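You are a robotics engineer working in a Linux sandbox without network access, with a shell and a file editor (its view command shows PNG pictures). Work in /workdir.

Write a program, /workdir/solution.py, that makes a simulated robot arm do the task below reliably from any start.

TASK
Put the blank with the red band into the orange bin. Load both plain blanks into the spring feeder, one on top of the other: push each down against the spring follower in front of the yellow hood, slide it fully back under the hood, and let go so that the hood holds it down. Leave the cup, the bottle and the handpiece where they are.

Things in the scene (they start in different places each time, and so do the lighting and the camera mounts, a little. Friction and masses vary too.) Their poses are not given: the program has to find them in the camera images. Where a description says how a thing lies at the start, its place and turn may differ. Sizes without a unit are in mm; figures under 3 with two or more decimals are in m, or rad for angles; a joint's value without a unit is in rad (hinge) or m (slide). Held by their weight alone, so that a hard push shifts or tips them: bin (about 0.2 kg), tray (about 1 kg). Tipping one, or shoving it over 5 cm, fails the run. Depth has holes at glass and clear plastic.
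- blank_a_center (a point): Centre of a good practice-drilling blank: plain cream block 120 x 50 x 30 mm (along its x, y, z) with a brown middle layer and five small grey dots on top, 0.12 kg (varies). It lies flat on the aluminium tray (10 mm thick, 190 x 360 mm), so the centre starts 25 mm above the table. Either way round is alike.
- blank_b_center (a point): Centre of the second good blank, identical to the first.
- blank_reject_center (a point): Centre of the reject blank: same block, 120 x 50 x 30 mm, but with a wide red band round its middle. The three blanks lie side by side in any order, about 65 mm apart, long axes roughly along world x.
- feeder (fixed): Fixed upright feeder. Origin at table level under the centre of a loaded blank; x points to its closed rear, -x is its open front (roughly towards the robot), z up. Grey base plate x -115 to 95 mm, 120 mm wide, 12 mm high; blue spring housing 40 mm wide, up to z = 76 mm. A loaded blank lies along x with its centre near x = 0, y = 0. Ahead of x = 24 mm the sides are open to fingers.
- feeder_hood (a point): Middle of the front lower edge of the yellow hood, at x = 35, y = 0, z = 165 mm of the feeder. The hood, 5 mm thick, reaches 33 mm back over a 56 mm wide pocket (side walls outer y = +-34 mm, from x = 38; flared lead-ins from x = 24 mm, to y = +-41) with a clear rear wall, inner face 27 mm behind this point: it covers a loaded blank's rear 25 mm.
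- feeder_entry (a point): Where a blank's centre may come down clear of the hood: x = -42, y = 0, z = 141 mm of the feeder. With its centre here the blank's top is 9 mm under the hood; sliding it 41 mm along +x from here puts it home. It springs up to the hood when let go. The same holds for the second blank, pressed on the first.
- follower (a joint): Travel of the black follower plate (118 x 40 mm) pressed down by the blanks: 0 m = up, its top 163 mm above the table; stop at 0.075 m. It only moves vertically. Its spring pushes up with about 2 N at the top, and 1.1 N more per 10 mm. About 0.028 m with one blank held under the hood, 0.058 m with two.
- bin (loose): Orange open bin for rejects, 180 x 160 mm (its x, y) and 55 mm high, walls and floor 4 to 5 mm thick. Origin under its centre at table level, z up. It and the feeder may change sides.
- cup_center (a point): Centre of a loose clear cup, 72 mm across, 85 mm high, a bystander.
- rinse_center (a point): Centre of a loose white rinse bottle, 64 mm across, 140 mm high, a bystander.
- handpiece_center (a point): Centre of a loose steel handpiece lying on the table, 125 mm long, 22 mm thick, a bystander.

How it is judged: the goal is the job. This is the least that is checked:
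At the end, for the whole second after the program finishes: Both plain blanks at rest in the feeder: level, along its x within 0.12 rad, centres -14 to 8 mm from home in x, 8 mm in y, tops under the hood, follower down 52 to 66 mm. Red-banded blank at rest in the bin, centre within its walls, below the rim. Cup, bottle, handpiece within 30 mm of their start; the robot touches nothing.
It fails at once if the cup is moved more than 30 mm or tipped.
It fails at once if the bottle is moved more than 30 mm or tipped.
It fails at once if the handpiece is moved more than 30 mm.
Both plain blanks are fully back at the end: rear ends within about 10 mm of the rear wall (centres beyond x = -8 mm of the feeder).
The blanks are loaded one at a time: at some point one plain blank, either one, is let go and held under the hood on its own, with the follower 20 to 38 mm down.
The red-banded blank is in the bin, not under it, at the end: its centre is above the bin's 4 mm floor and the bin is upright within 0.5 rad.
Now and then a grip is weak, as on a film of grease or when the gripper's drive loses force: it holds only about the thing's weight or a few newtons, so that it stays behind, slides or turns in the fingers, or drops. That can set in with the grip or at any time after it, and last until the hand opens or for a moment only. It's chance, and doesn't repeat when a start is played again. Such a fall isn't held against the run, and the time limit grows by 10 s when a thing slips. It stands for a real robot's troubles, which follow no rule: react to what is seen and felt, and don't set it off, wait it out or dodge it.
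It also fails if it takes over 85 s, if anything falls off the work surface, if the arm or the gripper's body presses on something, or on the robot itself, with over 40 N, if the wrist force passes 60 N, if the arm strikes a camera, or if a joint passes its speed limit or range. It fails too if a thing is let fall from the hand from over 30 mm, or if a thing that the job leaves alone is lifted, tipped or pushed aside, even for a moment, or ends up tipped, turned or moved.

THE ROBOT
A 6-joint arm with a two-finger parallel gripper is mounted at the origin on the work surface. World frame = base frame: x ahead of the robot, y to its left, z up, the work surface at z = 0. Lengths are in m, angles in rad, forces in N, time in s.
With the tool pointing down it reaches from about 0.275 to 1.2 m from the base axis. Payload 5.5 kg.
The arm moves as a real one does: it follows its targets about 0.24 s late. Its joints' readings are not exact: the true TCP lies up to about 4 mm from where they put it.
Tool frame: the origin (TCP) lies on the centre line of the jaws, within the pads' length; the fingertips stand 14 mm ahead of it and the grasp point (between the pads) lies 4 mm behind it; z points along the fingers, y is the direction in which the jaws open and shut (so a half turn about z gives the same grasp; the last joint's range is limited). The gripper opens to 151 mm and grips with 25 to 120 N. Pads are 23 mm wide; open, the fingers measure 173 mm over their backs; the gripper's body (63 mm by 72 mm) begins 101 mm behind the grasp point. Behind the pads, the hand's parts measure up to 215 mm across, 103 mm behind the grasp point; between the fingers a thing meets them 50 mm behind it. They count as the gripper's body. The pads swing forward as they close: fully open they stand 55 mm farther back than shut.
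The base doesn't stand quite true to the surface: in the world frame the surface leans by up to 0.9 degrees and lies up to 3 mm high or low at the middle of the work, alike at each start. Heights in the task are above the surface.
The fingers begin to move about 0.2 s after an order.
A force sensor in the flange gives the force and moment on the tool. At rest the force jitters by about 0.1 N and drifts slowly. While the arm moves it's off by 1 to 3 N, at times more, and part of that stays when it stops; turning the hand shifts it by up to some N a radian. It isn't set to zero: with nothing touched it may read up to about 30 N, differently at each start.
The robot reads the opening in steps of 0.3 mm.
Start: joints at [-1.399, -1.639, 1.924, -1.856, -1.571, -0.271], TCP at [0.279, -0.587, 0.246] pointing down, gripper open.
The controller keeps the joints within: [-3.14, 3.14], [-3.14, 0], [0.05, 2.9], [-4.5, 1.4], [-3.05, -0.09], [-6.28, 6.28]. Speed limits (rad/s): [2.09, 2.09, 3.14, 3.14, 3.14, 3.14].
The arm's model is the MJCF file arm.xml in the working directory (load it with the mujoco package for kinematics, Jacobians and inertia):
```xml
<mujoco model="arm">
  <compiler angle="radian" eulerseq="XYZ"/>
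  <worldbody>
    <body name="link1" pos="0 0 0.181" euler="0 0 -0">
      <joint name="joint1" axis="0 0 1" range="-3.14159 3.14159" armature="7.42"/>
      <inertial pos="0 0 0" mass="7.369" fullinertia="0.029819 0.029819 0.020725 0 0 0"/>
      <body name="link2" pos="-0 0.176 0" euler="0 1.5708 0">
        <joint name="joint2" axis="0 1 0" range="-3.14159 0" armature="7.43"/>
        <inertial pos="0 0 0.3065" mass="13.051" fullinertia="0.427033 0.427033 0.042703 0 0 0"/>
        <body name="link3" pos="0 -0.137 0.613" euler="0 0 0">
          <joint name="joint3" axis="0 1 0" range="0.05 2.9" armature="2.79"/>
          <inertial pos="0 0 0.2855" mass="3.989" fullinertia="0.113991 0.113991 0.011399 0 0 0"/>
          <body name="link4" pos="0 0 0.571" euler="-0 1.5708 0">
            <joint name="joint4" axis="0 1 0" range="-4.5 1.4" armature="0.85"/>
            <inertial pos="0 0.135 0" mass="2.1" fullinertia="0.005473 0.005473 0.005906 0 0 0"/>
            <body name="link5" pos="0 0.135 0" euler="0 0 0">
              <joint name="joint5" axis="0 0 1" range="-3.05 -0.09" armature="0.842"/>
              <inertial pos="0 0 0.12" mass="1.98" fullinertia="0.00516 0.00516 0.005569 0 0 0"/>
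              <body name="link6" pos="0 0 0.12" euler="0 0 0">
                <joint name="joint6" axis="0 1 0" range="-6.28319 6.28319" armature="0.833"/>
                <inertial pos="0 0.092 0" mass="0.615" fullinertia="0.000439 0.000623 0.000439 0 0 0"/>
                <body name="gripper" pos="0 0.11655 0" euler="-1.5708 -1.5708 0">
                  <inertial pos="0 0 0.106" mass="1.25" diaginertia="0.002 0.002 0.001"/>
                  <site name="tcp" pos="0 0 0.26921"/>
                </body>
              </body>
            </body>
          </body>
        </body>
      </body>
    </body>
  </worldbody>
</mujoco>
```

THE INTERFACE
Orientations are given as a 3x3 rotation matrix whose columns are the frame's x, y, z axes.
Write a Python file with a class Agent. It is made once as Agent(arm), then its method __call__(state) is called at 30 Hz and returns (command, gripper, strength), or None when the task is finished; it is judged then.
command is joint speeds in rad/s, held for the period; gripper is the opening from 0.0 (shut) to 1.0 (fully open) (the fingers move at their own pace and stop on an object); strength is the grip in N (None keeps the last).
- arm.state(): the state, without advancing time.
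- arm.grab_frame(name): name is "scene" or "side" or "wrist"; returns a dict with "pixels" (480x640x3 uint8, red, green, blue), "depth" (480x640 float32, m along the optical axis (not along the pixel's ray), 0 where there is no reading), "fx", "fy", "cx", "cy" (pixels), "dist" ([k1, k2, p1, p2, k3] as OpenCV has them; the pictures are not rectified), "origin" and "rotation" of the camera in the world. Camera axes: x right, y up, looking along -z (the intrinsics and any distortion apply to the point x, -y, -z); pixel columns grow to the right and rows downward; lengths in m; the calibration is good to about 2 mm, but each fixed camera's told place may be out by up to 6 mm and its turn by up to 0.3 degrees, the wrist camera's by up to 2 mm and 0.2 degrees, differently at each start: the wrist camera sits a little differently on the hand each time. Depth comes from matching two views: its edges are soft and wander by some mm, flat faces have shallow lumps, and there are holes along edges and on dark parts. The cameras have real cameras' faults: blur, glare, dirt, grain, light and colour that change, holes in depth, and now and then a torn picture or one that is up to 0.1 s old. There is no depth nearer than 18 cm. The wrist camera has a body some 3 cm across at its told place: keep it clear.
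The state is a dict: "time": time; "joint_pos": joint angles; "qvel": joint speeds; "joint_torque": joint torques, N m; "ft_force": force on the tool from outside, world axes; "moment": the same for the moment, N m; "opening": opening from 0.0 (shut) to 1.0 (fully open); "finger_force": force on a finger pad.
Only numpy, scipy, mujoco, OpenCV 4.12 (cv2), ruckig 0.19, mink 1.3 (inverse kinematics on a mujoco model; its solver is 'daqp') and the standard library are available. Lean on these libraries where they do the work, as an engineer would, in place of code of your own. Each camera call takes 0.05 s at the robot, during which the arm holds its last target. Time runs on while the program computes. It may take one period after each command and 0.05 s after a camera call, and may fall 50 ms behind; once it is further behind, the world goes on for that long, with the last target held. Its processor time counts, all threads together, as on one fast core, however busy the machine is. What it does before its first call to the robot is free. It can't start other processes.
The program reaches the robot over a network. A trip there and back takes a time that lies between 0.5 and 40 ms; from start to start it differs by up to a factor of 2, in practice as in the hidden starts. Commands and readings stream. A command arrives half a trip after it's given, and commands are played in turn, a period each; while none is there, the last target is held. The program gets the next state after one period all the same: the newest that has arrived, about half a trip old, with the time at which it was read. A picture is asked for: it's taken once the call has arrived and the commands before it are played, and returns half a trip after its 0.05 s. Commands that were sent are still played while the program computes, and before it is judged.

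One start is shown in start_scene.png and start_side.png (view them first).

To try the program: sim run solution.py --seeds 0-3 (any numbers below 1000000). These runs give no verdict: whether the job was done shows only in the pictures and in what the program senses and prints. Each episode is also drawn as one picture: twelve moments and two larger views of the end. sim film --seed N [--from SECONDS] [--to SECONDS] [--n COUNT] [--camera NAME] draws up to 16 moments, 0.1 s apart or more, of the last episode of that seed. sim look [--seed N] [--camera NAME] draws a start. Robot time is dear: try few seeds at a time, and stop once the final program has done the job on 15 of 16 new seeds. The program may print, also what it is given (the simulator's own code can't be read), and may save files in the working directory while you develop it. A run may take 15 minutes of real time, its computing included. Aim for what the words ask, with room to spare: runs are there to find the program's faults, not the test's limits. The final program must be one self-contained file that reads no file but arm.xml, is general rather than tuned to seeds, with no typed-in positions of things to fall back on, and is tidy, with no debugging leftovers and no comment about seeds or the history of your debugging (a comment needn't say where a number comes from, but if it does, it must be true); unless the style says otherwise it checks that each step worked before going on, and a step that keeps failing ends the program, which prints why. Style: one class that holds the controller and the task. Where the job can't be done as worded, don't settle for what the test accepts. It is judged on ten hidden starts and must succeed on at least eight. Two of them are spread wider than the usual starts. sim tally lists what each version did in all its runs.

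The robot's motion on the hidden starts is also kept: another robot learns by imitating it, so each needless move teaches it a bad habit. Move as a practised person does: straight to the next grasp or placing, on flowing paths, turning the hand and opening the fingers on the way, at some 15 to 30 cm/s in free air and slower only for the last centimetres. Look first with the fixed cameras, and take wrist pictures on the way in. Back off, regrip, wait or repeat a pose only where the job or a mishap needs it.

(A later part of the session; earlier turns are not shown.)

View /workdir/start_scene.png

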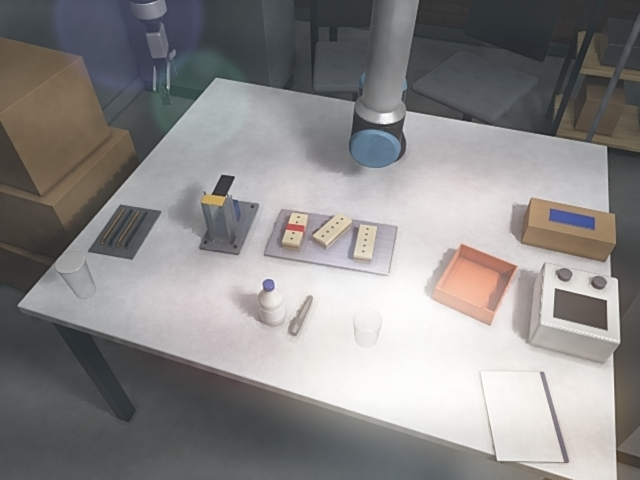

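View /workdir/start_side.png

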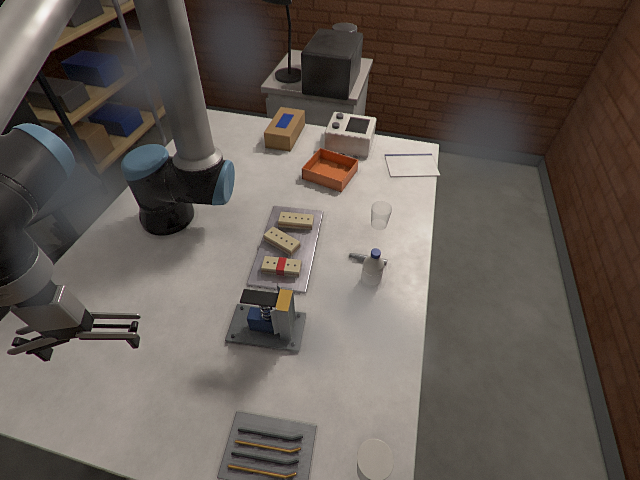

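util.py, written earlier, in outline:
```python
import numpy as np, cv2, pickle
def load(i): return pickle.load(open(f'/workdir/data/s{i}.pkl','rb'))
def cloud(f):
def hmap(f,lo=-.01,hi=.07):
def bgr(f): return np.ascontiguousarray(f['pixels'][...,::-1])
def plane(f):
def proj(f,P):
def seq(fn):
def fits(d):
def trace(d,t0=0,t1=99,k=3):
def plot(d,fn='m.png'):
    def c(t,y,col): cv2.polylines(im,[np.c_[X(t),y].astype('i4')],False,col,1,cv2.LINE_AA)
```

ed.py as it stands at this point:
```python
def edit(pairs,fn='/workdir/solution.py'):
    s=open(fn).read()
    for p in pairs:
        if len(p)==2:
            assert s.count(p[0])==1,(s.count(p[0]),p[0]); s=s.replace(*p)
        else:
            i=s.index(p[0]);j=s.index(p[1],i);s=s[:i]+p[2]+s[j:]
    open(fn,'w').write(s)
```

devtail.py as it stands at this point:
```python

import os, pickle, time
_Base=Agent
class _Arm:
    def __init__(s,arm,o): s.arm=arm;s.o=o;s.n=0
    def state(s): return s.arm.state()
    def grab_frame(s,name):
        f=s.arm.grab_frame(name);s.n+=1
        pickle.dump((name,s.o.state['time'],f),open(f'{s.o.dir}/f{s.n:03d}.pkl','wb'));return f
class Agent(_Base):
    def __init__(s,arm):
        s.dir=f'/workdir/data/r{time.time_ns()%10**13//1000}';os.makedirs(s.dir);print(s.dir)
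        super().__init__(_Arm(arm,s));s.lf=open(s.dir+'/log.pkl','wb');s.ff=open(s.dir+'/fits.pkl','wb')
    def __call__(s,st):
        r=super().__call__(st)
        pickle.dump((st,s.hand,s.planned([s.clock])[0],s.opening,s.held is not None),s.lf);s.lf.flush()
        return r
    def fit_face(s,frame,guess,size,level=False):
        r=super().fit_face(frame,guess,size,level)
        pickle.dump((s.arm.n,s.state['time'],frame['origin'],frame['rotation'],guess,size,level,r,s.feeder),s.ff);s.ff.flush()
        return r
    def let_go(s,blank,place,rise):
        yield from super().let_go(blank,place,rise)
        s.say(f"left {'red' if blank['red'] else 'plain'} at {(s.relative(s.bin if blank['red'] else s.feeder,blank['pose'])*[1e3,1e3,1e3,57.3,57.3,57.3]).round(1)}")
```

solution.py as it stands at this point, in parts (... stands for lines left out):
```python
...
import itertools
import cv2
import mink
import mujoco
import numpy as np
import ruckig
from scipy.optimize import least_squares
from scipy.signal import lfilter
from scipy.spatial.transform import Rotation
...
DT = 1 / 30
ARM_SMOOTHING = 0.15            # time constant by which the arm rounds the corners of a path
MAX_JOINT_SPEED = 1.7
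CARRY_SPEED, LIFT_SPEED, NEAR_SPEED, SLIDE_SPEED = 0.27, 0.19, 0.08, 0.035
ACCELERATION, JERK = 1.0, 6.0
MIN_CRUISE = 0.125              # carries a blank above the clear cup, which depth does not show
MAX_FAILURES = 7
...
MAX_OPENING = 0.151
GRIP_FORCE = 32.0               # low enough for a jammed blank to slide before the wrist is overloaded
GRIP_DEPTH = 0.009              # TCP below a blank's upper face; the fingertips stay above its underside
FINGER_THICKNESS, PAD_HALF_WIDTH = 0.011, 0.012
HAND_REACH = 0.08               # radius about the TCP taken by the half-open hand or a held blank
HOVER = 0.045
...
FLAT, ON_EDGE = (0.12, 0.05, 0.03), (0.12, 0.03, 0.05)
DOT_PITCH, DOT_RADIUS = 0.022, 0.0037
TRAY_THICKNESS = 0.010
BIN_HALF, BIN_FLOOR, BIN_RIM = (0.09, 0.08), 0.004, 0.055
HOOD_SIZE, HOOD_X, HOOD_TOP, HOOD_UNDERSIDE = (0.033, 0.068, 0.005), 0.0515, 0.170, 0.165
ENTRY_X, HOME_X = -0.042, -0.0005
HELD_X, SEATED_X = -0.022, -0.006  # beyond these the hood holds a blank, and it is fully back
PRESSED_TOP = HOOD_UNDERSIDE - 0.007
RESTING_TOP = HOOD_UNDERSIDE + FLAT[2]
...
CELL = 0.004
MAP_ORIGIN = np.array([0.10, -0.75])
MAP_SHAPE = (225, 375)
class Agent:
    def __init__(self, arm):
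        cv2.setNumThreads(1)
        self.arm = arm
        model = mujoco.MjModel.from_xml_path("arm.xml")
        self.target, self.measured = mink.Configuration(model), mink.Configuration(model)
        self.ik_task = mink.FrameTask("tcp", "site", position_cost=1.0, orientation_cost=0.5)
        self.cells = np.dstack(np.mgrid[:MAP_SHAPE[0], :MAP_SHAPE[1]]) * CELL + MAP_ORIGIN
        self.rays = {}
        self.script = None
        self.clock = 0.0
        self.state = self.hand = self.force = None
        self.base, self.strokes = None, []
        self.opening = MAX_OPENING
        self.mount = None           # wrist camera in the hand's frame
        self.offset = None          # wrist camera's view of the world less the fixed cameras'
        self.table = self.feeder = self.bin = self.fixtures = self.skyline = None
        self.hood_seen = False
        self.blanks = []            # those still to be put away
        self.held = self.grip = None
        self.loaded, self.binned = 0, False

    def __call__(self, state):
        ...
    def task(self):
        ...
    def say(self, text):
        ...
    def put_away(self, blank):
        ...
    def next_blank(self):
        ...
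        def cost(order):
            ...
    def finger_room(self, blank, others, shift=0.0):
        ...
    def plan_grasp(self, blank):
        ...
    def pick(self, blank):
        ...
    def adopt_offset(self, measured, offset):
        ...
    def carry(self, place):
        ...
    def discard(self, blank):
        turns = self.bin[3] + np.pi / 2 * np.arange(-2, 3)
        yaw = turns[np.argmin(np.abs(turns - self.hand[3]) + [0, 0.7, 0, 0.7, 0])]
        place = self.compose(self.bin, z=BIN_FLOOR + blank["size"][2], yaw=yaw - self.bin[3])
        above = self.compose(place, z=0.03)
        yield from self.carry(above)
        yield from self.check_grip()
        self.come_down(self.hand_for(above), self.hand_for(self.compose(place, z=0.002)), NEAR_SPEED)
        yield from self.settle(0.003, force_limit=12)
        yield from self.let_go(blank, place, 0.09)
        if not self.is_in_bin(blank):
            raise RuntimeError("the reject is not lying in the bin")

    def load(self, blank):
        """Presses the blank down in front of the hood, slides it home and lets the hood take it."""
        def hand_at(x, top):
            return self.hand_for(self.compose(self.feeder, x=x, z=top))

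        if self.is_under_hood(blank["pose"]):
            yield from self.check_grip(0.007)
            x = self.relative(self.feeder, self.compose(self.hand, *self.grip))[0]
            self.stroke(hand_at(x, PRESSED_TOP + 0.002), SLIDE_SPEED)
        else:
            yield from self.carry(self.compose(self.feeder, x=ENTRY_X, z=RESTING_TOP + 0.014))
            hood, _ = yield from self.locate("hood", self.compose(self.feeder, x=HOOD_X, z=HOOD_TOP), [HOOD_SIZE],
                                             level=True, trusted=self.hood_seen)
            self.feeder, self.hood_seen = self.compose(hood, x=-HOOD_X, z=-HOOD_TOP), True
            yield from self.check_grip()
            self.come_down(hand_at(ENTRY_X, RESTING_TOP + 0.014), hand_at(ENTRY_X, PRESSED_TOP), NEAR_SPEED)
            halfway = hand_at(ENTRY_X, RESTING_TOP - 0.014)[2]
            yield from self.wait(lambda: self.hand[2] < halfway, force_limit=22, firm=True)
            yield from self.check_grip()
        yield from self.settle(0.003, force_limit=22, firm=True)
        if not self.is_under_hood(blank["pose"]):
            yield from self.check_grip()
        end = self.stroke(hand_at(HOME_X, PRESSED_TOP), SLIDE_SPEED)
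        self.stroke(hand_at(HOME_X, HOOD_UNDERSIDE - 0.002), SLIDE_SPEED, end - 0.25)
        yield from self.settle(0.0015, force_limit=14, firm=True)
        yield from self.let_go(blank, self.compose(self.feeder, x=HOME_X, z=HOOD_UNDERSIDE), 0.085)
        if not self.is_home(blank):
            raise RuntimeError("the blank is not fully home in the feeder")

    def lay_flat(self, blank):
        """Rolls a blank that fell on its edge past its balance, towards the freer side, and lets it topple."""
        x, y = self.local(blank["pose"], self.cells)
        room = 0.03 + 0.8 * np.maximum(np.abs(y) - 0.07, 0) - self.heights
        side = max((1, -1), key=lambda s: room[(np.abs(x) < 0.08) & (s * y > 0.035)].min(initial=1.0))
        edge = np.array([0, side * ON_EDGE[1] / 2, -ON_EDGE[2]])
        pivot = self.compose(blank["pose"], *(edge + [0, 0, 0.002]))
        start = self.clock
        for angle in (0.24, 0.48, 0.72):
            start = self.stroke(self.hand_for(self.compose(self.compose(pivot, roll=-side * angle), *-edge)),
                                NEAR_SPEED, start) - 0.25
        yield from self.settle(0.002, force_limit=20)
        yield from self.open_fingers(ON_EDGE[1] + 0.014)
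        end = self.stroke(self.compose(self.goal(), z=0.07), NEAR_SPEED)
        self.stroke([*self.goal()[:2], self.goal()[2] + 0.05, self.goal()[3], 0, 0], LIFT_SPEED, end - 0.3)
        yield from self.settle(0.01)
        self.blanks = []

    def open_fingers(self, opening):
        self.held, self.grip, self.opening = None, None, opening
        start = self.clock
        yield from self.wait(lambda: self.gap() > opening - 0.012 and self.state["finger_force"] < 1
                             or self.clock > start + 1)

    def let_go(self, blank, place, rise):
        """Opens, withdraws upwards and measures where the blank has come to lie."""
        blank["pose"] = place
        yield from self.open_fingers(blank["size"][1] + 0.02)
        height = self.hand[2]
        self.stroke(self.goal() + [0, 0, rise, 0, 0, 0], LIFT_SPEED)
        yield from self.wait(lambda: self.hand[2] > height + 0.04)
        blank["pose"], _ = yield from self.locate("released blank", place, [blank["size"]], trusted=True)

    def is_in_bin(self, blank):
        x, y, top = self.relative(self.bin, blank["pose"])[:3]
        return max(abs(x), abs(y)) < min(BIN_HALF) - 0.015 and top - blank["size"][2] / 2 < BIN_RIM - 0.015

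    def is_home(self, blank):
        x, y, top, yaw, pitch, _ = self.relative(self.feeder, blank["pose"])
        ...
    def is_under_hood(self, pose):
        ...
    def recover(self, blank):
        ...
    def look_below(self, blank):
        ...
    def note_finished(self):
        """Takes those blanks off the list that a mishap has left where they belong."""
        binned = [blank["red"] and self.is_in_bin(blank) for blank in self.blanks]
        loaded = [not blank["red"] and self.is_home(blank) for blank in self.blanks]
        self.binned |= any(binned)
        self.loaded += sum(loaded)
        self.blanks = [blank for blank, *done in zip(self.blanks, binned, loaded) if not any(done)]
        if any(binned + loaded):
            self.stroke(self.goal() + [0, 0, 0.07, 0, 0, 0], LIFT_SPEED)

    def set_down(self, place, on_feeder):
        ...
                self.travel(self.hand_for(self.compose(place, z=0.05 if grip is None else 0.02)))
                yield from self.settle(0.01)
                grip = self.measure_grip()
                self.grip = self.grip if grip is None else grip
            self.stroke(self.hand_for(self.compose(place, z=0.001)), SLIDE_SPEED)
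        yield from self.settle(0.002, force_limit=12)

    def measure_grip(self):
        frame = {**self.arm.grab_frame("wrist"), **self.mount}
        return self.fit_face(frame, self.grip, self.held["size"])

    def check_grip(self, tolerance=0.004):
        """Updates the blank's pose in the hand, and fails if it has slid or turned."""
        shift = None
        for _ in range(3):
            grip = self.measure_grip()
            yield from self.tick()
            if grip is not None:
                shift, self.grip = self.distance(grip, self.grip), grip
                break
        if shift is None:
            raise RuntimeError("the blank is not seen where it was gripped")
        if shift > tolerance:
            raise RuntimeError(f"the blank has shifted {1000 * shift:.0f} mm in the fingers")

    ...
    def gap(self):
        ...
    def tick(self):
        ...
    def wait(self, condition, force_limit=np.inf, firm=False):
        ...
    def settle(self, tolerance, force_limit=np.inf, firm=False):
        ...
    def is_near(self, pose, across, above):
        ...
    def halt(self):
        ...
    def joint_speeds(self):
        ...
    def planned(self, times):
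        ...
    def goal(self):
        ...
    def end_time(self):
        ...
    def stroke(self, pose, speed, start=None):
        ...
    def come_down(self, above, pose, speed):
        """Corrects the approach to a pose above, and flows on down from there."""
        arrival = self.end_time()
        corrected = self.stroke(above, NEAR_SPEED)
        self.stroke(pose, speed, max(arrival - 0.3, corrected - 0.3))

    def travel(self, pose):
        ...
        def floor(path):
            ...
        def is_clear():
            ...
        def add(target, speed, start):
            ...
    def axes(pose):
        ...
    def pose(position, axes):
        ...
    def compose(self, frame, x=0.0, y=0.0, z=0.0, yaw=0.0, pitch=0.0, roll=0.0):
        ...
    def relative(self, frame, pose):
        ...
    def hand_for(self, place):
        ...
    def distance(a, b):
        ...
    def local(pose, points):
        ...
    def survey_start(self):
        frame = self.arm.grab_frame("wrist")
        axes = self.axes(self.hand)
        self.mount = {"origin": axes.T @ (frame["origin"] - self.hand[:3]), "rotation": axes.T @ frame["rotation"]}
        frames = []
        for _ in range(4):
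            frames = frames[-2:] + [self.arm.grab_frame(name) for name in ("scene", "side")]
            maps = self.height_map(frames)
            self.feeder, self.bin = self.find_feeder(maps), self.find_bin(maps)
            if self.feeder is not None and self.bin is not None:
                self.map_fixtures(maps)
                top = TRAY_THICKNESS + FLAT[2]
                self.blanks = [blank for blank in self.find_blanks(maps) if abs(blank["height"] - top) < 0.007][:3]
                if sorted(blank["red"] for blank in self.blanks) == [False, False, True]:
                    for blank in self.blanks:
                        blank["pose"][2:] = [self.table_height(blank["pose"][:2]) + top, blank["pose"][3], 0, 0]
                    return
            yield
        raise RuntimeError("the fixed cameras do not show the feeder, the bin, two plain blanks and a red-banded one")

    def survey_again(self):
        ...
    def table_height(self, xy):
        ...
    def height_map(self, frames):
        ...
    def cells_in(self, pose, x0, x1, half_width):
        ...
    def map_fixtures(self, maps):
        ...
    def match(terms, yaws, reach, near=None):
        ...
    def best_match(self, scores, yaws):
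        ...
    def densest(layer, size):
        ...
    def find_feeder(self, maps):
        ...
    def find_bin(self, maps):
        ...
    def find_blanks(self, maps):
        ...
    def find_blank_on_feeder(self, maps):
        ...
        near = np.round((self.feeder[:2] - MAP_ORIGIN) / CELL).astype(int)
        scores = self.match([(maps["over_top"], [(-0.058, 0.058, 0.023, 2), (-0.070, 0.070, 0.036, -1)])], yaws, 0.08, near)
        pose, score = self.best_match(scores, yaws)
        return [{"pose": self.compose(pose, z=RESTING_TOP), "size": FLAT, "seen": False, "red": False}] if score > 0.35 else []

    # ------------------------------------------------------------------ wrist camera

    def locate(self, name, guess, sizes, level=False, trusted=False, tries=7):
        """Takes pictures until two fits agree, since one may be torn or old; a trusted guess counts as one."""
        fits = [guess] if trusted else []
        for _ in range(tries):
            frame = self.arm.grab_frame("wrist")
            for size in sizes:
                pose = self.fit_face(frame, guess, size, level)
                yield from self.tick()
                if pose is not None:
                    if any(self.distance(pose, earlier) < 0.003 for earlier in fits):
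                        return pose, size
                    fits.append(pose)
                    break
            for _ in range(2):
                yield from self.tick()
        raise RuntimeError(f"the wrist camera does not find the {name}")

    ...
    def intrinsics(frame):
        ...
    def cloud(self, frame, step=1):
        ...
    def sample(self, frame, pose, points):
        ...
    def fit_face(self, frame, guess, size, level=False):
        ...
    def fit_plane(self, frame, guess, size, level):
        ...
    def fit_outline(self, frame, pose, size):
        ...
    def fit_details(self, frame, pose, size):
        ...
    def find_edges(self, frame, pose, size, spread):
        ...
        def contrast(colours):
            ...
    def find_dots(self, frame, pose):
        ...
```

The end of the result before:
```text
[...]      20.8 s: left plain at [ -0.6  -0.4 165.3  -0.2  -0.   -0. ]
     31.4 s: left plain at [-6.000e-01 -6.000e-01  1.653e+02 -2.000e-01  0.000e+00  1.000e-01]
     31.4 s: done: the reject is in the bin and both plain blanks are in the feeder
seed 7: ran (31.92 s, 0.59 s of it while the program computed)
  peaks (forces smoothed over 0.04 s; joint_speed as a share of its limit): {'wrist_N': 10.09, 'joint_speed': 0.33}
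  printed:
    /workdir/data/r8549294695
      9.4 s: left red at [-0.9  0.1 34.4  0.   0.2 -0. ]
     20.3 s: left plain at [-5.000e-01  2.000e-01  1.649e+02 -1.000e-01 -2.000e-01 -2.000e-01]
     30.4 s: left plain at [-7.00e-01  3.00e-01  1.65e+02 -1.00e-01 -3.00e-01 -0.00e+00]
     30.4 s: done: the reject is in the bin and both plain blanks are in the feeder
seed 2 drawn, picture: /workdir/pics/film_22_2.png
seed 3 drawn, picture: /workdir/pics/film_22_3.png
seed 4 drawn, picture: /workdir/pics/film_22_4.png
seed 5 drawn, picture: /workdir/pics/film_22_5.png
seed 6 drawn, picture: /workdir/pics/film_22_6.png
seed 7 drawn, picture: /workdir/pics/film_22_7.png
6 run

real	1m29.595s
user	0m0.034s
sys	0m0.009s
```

```bash
cd /workdir; python -c "
from util import *
trace('r8508330041',5,8,2);plot('r8548793206','m2.png')
import glob
for d in ['r8508252726','r8508359167','r8508330041','r8508311458','r8548793206','r8549294695']:
    F=seq(f'data/{d}/fits.pkl');print(d,len(F),[(f[0],round(f[1],1),f[5][1]) for f in F if f[7] is None])
fits('r8548793206')
"
```

View /workdir/m2.png

View /workdir/pics/film_22_7.png

```text
5.01 [621.9 -60.2  26.6  18.    0.   -0.2] [ 0.  -0.  -0.5] [ 4.7 -0.2  0.2] 69.4 0.0 False
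5.08 [621.9 -60.2  26.4  18.    0.   -0.2] [ 0.  -0.  -0.3] [ 4.9 -0.6  0.1] 59.5 0.0 False
5.14 [621.9 -60.2  26.3  18.    0.   -0.2] [ 0.   0.  -0.2] [-4.1  2.1 37.7] 49.4 24.0 True
5.21 [622.2 -60.3  26.5  18.   -0.   -0.2] [-0.3  0.1  0.6] [ 3.9 -0.4  5.9] 49.0 34.9 True
5.28 [622.2 -60.3  26.5  18.   -0.   -0.2] [-0.3  0.1  4.2] [ 3.7 -0.6  5.9] 49.0 34.9 True
5.34 [622.1 -60.3  26.6  18.   -0.   -0.2] [-0.3  0.1 11.8] [ 5.2 -1.2 -0.5] 49.0 34.2 True
5.41 [621.7 -60.1  27.1  18.    0.   -0.2] [ 0.2 -0.1 22.3] [ 4.9 -0.5 -1.7] 49.7 16.1 True
5.56 [621.7 -60.1  35.2  18.    0.   -0.2] [ 0. -0. -7.] [ 4.8  0.  -0.9] 50.0 3.0 True
5.62 [622.1 -60.2  39.5  18.   -0.   -0.2] [ -0.    0.  -10.2] [ 4.6 -0.3  2.6] 50.0 2.6 True
5.69 [622.5 -60.4  38.7  18.   -0.1  -0.2] [-0.2  0.1 -9. ] [ 5.4 -1.6  0.7] 50.0 2.7 True
5.76 [622.2 -60.4  35.9  18.   -0.1  -0.2] [ 0.1  0.1 -6.1] [ 5.  -0.9  0.3] 50.0 2.9 True
5.83 [622.1 -60.3  33.6  17.9  -0.1  -0.2] [ 0.2 -0.  -3.9] [ 4.9 -1.4  0.4] 50.0 3.1 True
5.89 [622.1 -60.3  32.1  17.8  -0.2  -0.2] [ 0.2 -0.  -2.4] [ 4.6 -1.2 -0.1] 50.0 3.3 True
5.96 [622.1 -60.3  31.2  17.8  -0.3  -0.2] [ 0.1 -0.  -1.4] [ 4.4 -0.6  0.7] 50.0 3.4 False
6.03 [622.2 -60.3  30.6  17.7  -0.3  -0.2] [ 0.1 -0.  -0.9] [ 4.5 -0.8  0.5] 50.0 3.4 False
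6.09 [622.2 -60.3  30.2  17.7  -0.4  -0.2] [ 0.1 -0.  -0.5] [ 5.  -0.5  0.4] 50.0 3.4 False
6.16 [622.2 -60.3  30.   17.7  -0.4  -0.2] [ 0.  -0.  -0.3] [ 4.8 -0.7 -0.3] 50.3 0.0 False
6.22 [622.2 -60.3  29.9  17.7  -0.4  -0.2] [ 0.  -0.  -0.2] [ 5.1 -0.6  0.8] 60.2 0.0 False
6.38 [622.3 -60.3  29.8  17.7  -0.4  -0.2] [ 0.  -0.  -0.1] [ 4.6 -1.   0.2] 70.1 0.0 False
6.53 [622.3 -60.3  29.8  17.7  -0.4  -0.2] [ 0.  0. -0.] [ 4.8 -1.3  0.1] 70.1 0.0 False
6.67 [622.3 -60.3  29.7  17.7  -0.4  -0.2] [-0.1  0.  -0.3] [ 4.7 -1.3  0.5] 70.1 0.0 False
6.74 [622.3 -60.3  29.7  17.7  -0.4  -0.2] [-0.3  0.  -1.8] [ 4.7 -0.9  0.6] 70.1 0.0 False
6.81 [622.3 -60.2  29.7  17.7  -0.4  -0.2] [-0.5 -0.  -3.2] [ 4.5 -1.   0.4] 70.1 0.0 False
6.88 [622.2 -60.3  29.4  17.8  -0.3  -0.2] [-0.5 -0.  -3.1] [ 5.1 -1.1  0.2] 70.1 0.0 False
6.94 [622.1 -60.3  28.7  17.9  -0.1  -0.3] [-0.4  0.  -2.4] [ 5.  -0.8  0.9] 70.1 0.0 False
7.01 [622.  -60.3  27.9  18.    0.   -0.3] [-0.2  0.  -1.7] [ 5.3 -1.1  0.3] 70.1 0.0 False
7.08 [621.9 -60.3  27.3  18.1   0.1  -0.3] [-0.2 -0.  -1.1] [ 4.9 -1.3  0.5] 65.0 0.0 False
7.14 [621.8 -60.3  26.9  18.1   0.2  -0.3] [-0.1 -0.  -0.7] [ 5.2 -1.   0.1] 54.5 0.0 False
7.21 [622.2 -60.4  27.   18.1   0.2  -0.4] [-0.5  0.2 -0.5] [ 3.4 -0.6 10.4] 49.0 35.2 True
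7.28 [622.2 -60.5  27.   18.2   0.2  -0.4] [-0.5  0.2  1.6] [ 2.5 -0.5 11. ] 49.0 35.0 True
7.34 [622.2 -60.5  27.   18.2   0.3  -0.4] [-0.5  0.2  7.2] [ 3.9 -0.2  8.6] 49.0 34.8 True
7.41 [622.  -60.4  27.1  18.2   0.3  -0.4] [-0.3  0.1 16.6] [ 5.3 -1.  -1.6] 49.0 33.9 True
7.47 [621.5 -60.2  28.3  18.2   0.3  -0.3] [ 0.2 -0.1 27.5] [ 5.  -0.7 -2.2] 49.0 33.9 True
7.54 [621.4 -60.2  31.6  18.2   0.4  -0.3] [ 0.4 -0.1 36.8] [ 5.2 -1.  -2.8] 49.0 33.9 True
7.61 [621.4 -60.2  37.4  18.2   0.4  -0.3] [ 0.2 -0.4 43.6] [ 4.9 -0.5 -2.4] 49.0 33.9 True
7.67 [621.5 -60.2  45.5  18.2   0.4  -0.3] [-0.6 -2.3 48.2] [ 5.3 -0.2 -2.3] 49.0 33.9 True
7.74 [621.7 -60.4  55.3  18.2   0.4  -0.3] [-2.6 -7.4 50.6] [ 5.3 -1.1 -2.2] 49.0 33.9 True
7.81 [621.7 -60.9  66.2  18.2   0.4  -0.3] [ -5.9 -16.4  49.7] [ 5.9 -0.8 -2.7] 49.0 33.9 True
7.88 [621.4 -62.4  77.7  18.1   0.3  -0.3] [-10.3 -28.3  44.4] [ 6.6  0.3 -1.7] 49.0 33.9 True
r8508252726 22 []
r8508359167 22 []
r8508330041 26 []
r8508311458 22 []
r8548793206 24 [(13, 16.2, 0.068)]
r8549294695 22 []
4 3.67 blank 0.05 [584.  -2.  40.   6.   0.   0.] [582.4   1.   38.2   4.6   0.1   0.2]
5 3.84 blank 0.05 [584.  -2.  40.   6.   0.   0.] [582.7   0.8  38.2   4.4   0.    0.1]
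6 6.03 grip 0.05 [ 0. -0.  9.  0.  0.  0.] [ 0.4 -0.5  8.6  0.1  0.3 -0.2]
7 8.13 grip 0.05 [ 0.4 -0.5  8.6  0.1  0.3 -0.2] [ 0.3 -0.4  8.6 -0.1  0.2 -0.3]
8 10.02 blank 0.05 [446.7 412.8  32.1   6.    0.    0. ] [446.6 412.7  32.1   5.8  -0.1  -0.1]
9 11.46 blank 0.05 [590.7 212.8  38.8  -6.    0.    0. ] [593.6 214.1  38.4  -6.8  -0.2  -0.2]
10 11.64 blank 0.05 [590.7 212.8  38.8  -6.    0.    0. ] [593.5 213.9  38.5  -6.9  -0.2   0.1]
11 13.78 grip 0.05 [-0. -0.  9.  0.  0.  0.] [-0.3 -0.3  8.3  0.1 -0.1 -0. ]
12 16.07 hood 0.068 [ 442.2 -287.2  166.     0.     0.     0. ] [ 442.3 -287.9  166.5    5.5    0.     0. ]
13 16.24 hood 0.068 [ 442.2 -287.2  166.     0.     0.     0. ] None
14 16.43 hood 0.068 [ 442.2 -287.2  166.     0.     0.     0. ] [ 442.1 -286.1  166.5    5.8    0.     0. ]
15 16.53 grip 0.05 [-0.3 -0.3  8.3  0.1 -0.1 -0. ] [-0.3 -0.3  8.3  0.5 -0.  -0.2]
16 17.58 grip 0.05 [-0.3 -0.3  8.3  0.5 -0.  -0.2] [-0.4 -0.2  8.3  0.6 -0.2  0. ]
17 17.96 grip 0.05 [-0.4 -0.2  8.3  0.6 -0.2  0. ] [-0.4 -0.3  8.3  0.6 -0.  -0. ]
18 20.64 blank 0.05 [ 390.3 -291.3  161.5    5.8    0.     0. ] [ 390.2 -291.7  161.8    5.6   -0.    -0. ]
19 22.75 blank 0.05 [566.7 100.8  38.3  12.    0.    0. ] [569.6  94.3  38.2  13.6  -0.1  -0.2]
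20 22.93 blank 0.05 [566.7 100.8  38.3  12.    0.    0. ] [572.6  95.   38.2  15.8   0.   -0.1]
21 23.11 blank 0.05 [566.7 100.8  38.3  12.    0.    0. ] [570.4  92.5  38.2  15.6  -0.1  -0.2]
22 25.39 grip 0.05 [-0.  0.  9.  0.  0.  0.] [-0.  -0.4  8.4  0.2 -0.   0. ]
23 27.27 hood 0.068 [ 442.1 -286.1  166.5    5.8    0.     0. ] [ 442.3 -287.8  166.5    5.5    0.     0. ]
24 27.38 grip 0.05 [-0.  -0.4  8.4  0.2 -0.   0. ] [ 0.  -0.3  8.4  0.2  0.1  0. ]
25 28.23 grip 0.05 [ 0.  -0.3  8.4  0.2  0.1  0. ] [ 0.4 -0.2  8.4  0.3 -0.1  0.1]
26 28.61 grip 0.05 [ 0.4 -0.2  8.4  0.3 -0.1  0.1] [-0.1 -0.3  8.5  0.3 -0.   0. ]
27 31.28 blank 0.05 [ 390.5 -292.8  161.5    5.5    0.     0. ] [ 390.5 -293.4  161.8    5.3    0.     0.1]
```

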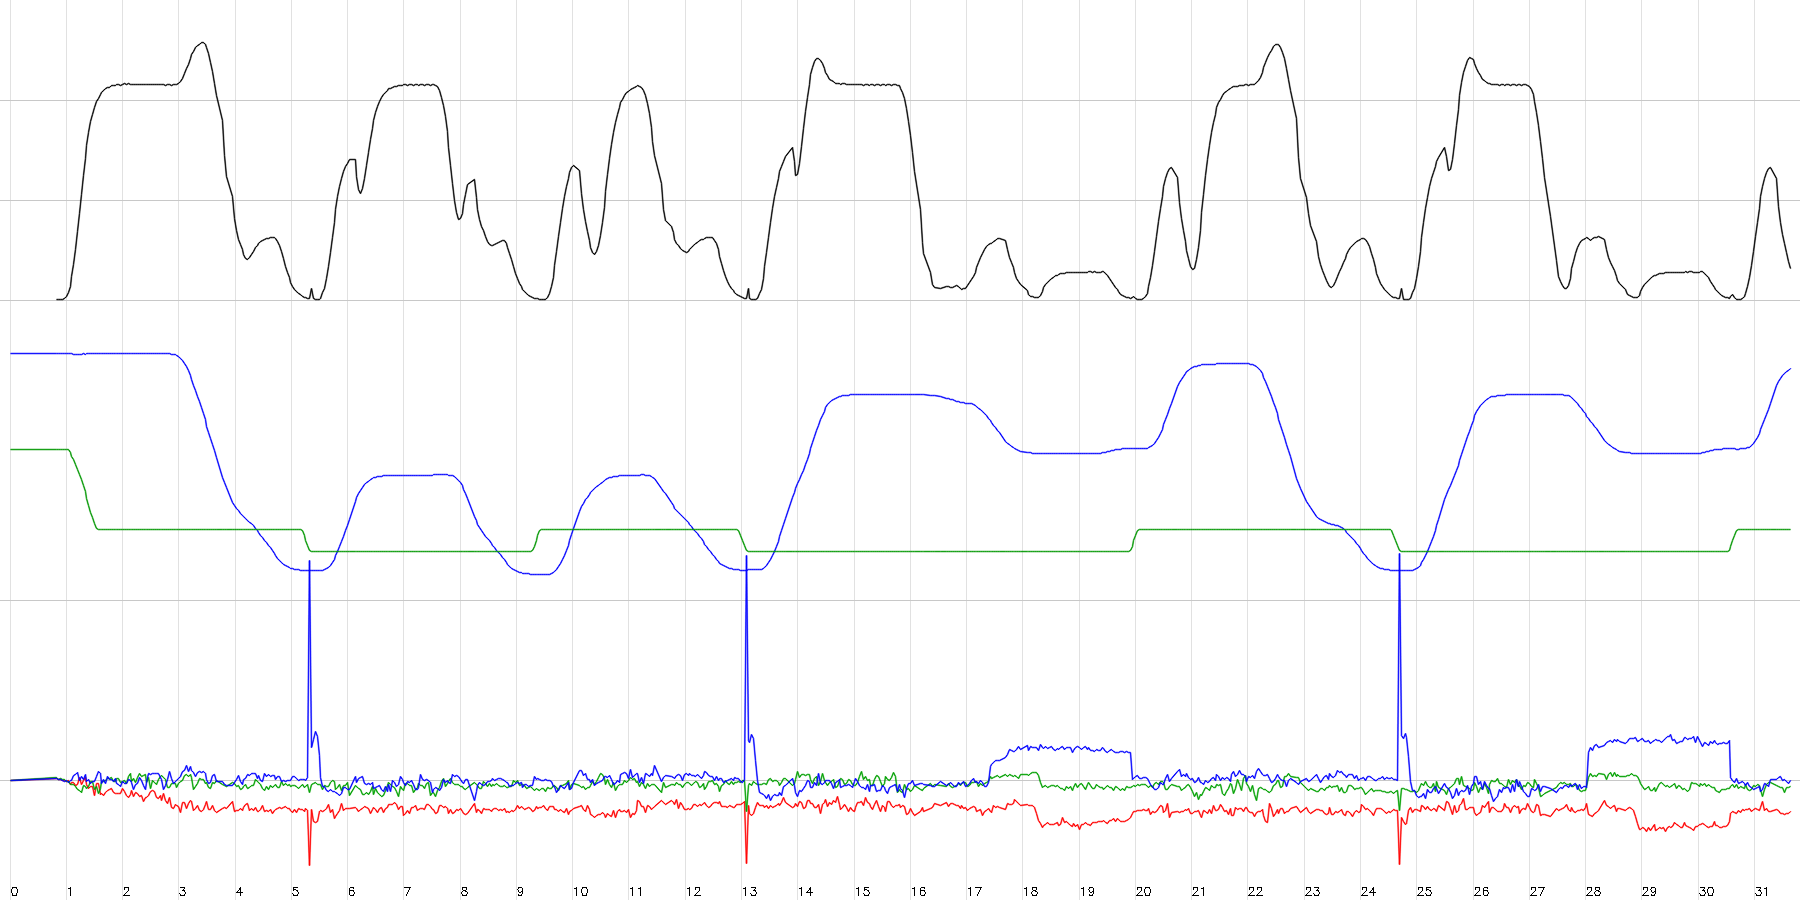

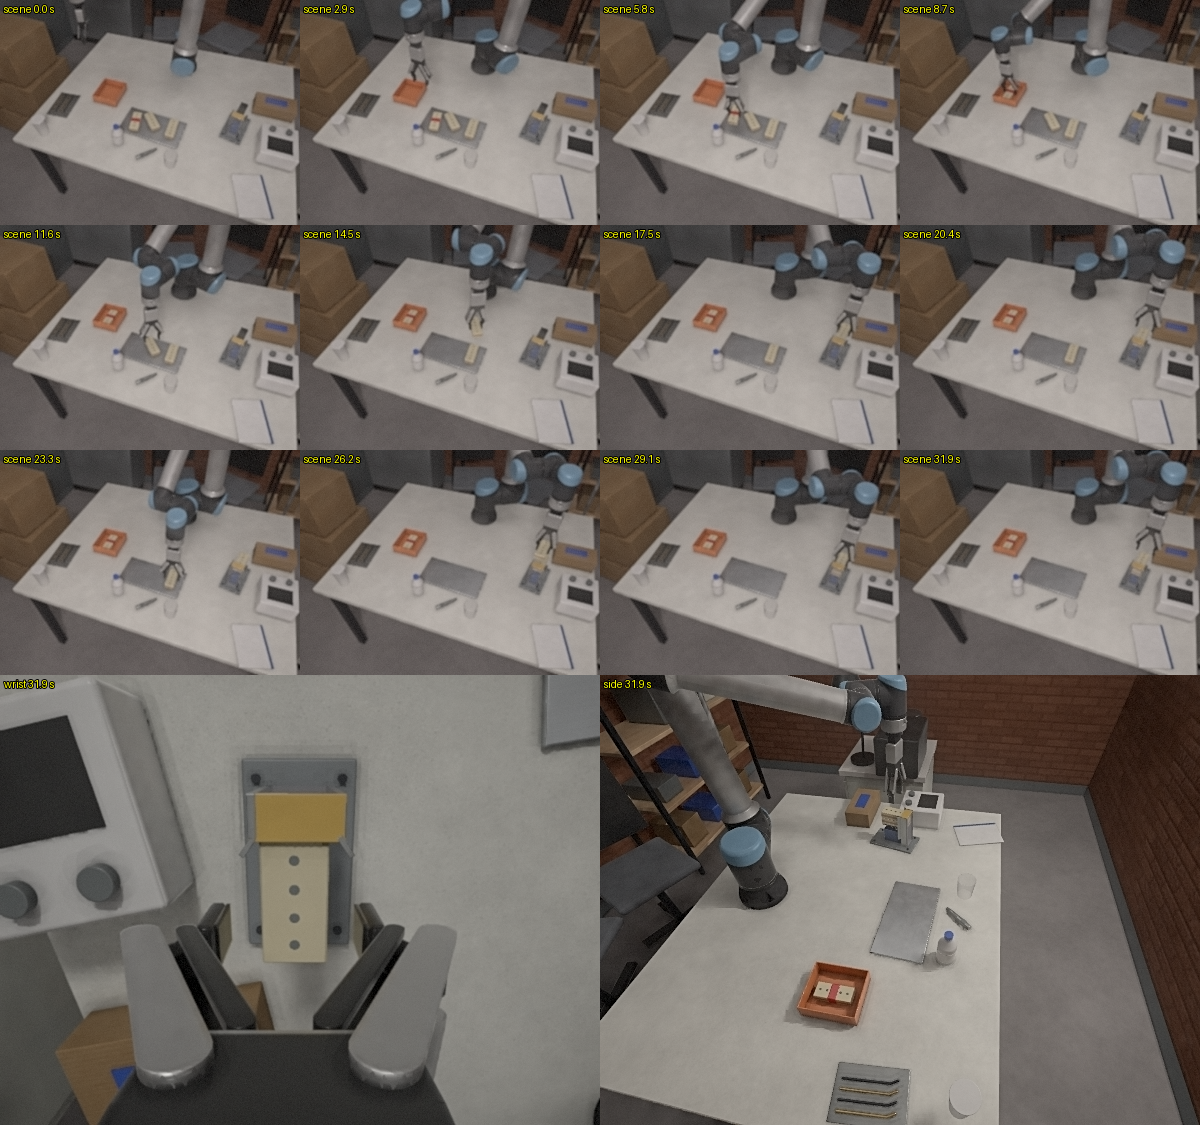

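```bash
cd /workdir; python - <<'E'
from ed import edit
edit([
('''            yield from self.check_grip()
            self.come_down(hand_at''','        end = self.stroke(hand_at(HOME_X','''            yield from self.check_grip(reuse_picture=True)
            self.come_down(hand_at(ENTRY_X, RESTING_TOP + 0.014), hand_at(ENTRY_X, PRESSED_TOP), NEAR_SPEED)
            touching = hand_at(ENTRY_X, RESTING_TOP - 0.002)[2]
            yield from self.wait(lambda: self.hand[2] < touching, force_limit=22, firm=True)
            yield from self.check_grip()
            self.refine_feeder()
            self.stroke(hand_at(ENTRY_X, PRESSED_TOP), NEAR_SPEED)
        yield from self.settle(0.004, force_limit=22, firm=True)
        if not self.is_under_hood(blank["pose"]):
            yield from self.check_grip()
'''),
('''    def lay_flat(self, blank):''','''    def refine_feeder(self):
        """A picture taken going straight down fixes the hood's place across better than one taken on the way."""
        expected = self.compose(self.feeder, x=HOOD_X, z=HOOD_TOP)
        hood = self.fit_face(self.picture, expected, HOOD_SIZE, level=True)
        if hood is not None and self.distance(hood, expected) < 0.006:
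            self.feeder[[0, 1, 3]] = self.compose(hood, x=-HOOD_X)[[0, 1, 3]]

    def lay_flat(self, blank):'''),
('    def measure_grip(self):','        if shift is None:','''    def measure_grip(self, reuse_picture=False):
        frame = self.picture if reuse_picture else self.wrist_picture()
        return self.fit_face({**frame, **self.mount}, self.grip, self.held["size"])

    def check_grip(self, tolerance=0.004, reuse_picture=False):
        """Updates the blank's pose in the hand, and fails if it has slid or turned."""
        shift = None
        for attempt in range(3):
            grip = self.measure_grip(reuse_picture and attempt == 0)
            yield from self.tick()
            if grip is not None:
                shift, self.grip = self.distance(grip, self.grip), grip
                break
'''),
('''            frame = self.arm.grab_frame("wrist")
            for size''','''            frame = self.wrist_picture()
            for size'''),
('''        frame = self.arm.grab_frame("wrist")
        axes''','''        frame = self.wrist_picture()
        axes'''),
('''    def locate(self''','''    def wrist_picture(self):
        self.picture = self.arm.grab_frame("wrist")
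        return self.picture

    def locate(self'''),
("        self.mount = None ","        self.picture = None         # the latest from the wrist camera\n        self.mount = None "),
("self.let_go(blank, place, 0.09)","self.let_go(blank, place)"),
("z=HOOD_UNDERSIDE), 0.085)","z=HOOD_UNDERSIDE))"),
("def let_go(self, blank, place, rise):","def let_go(self, blank, place):"),
("self.stroke(self.goal() + [0, 0, rise, 0, 0, 0], LIFT_SPEED)\n        yield from self.wait(lambda: self.hand[2] > height + 0.04)","self.withdraw()\n        yield from self.wait(lambda: self.hand[2] > height + 0.012)"),
("            self.stroke(self.goal() + [0, 0, 0.07, 0, 0, 0], LIFT_SPEED)\n","            self.withdraw()\n"),
("    def is_in_bin(self","    def withdraw(self):\n        self.stroke(self.goal() + [0, 0, 0.07, 0, 0, 0], LIFT_SPEED)\n\n    def is_in_bin(self"),
("corrected = self.stroke(above, NEAR_SPEED)","corrected = self.stroke(above, LIFT_SPEED)"),
])
edit([("let_go(s,blank,place,rise)","let_go(s,blank,place)"),("let_go(blank,place,rise)","let_go(blank,place)"),(".round(1)}",".round(1).tolist()}")],'devtail.py')
E
cat > inj.py <<'E'

_Dev=Agent
class Agent(_Dev):
    """development only: lets go of the blank at chosen moments"""
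    def __init__(s,arm): super().__init__(arm); s.todo=list(PLAN); s.until=-1
    def __call__(s,st):
        r=super().__call__(st)
        if r is None: return r
        if s.todo and s.held is not None and s.clock>s.until+1:
            f=s.relative(s.feeder,s.hand); d=np.linalg.norm((s.hand-s.held['pose'])[:2]); red=s.held['red']
            if eval(s.todo[0]): s.say('INJECT '+s.todo.pop(0)); s.until=s.clock+.2
        return (r[0],.062/.151,r[2]) if s.clock<s.until else r
E
mkinj(){ (cat solution.py devtail.py; echo "PLAN=$2"; cat inj.py) > $1; }; declare -f mkinj > mkinj.sh
mkinj i1.py "['not red and d>.03']"
mkinj i2.py "['not red and abs(f[1])<.01 and f[2]<.186', 'not red and abs(f[1])<.01 and f[0]>-.02 and f[2]<.16','s.loaded==1 and not red and abs(f[1])<.01 and f[2]<.175', 's.loaded==1 and not red and abs(f[1])<.01 and f[0]>-.02 and f[2]<.16']"
sim run i1.py --seeds 8 & sim run i2.py --seeds 9; wait
```

```text
seed 9: ran (34.98 s, 0.35 s of it while the program computed)
  peaks (forces smoothed over 0.04 s; joint_speed as a share of its limit): {'wrist_N': 10.07, 'joint_speed': 0.29}
  printed:
    /workdir/data/r8657102000
      7.7 s: INJECT not red and abs(f[1])<.01 and f[2]<.186
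      8.0 s: the grip has gone weak
     12.6 s: INJECT not red and abs(f[1])<.01 and f[0]>-.02 and f[2]<.16
     12.8 s: the grip has gone weak
     19.9 s: INJECT s.loaded==1 and not red and abs(f[1])<.01 and f[2]<.175
     20.2 s: the grip has gone weak
     24.9 s: INJECT s.loaded==1 and not red and abs(f[1])<.01 and f[0]>-.02 and f[2]<.16
     25.1 s: the grip has gone weak
     33.3 s: left red at [0.3, -0.1, 35.0, -0.2, 0.1, 0.0]
     33.3 s: done: the reject is in the bin and both plain blanks are in the feeder
seed 9 drawn, picture: /workdir/pics/film_24_9.png
1 run
seed 8: ran (44.79 s, 1.59 s of it while the program computed)
  peaks (forces smoothed over 0.04 s; joint_speed as a share of its limit): {'wrist_N': 10.91, 'joint_speed': 0.32}
  printed:
    /workdir/data/r8657101293
      9.4 s: left red at [0.2, 0.0, 35.2, -0.0, -0.1, -0.2]
     13.4 s: INJECT not red and d>.03
     14.0 s: the blank has slipped out of the fingers
     19.2 s: the wrist camera does not find the blank
     32.9 s: left plain at [-0.2, -0.3, 165.2, 0.0, 0.1, 0.1]
     43.1 s: left plain at [-0.5, -0.4, 165.1, 0.2, 0.0, 0.0]
     43.1 s: done: the reject is in the bin and both plain blanks are in the feeder
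seed 8 drawn, picture: /workdir/pics/film_23_8.png
1 run
```

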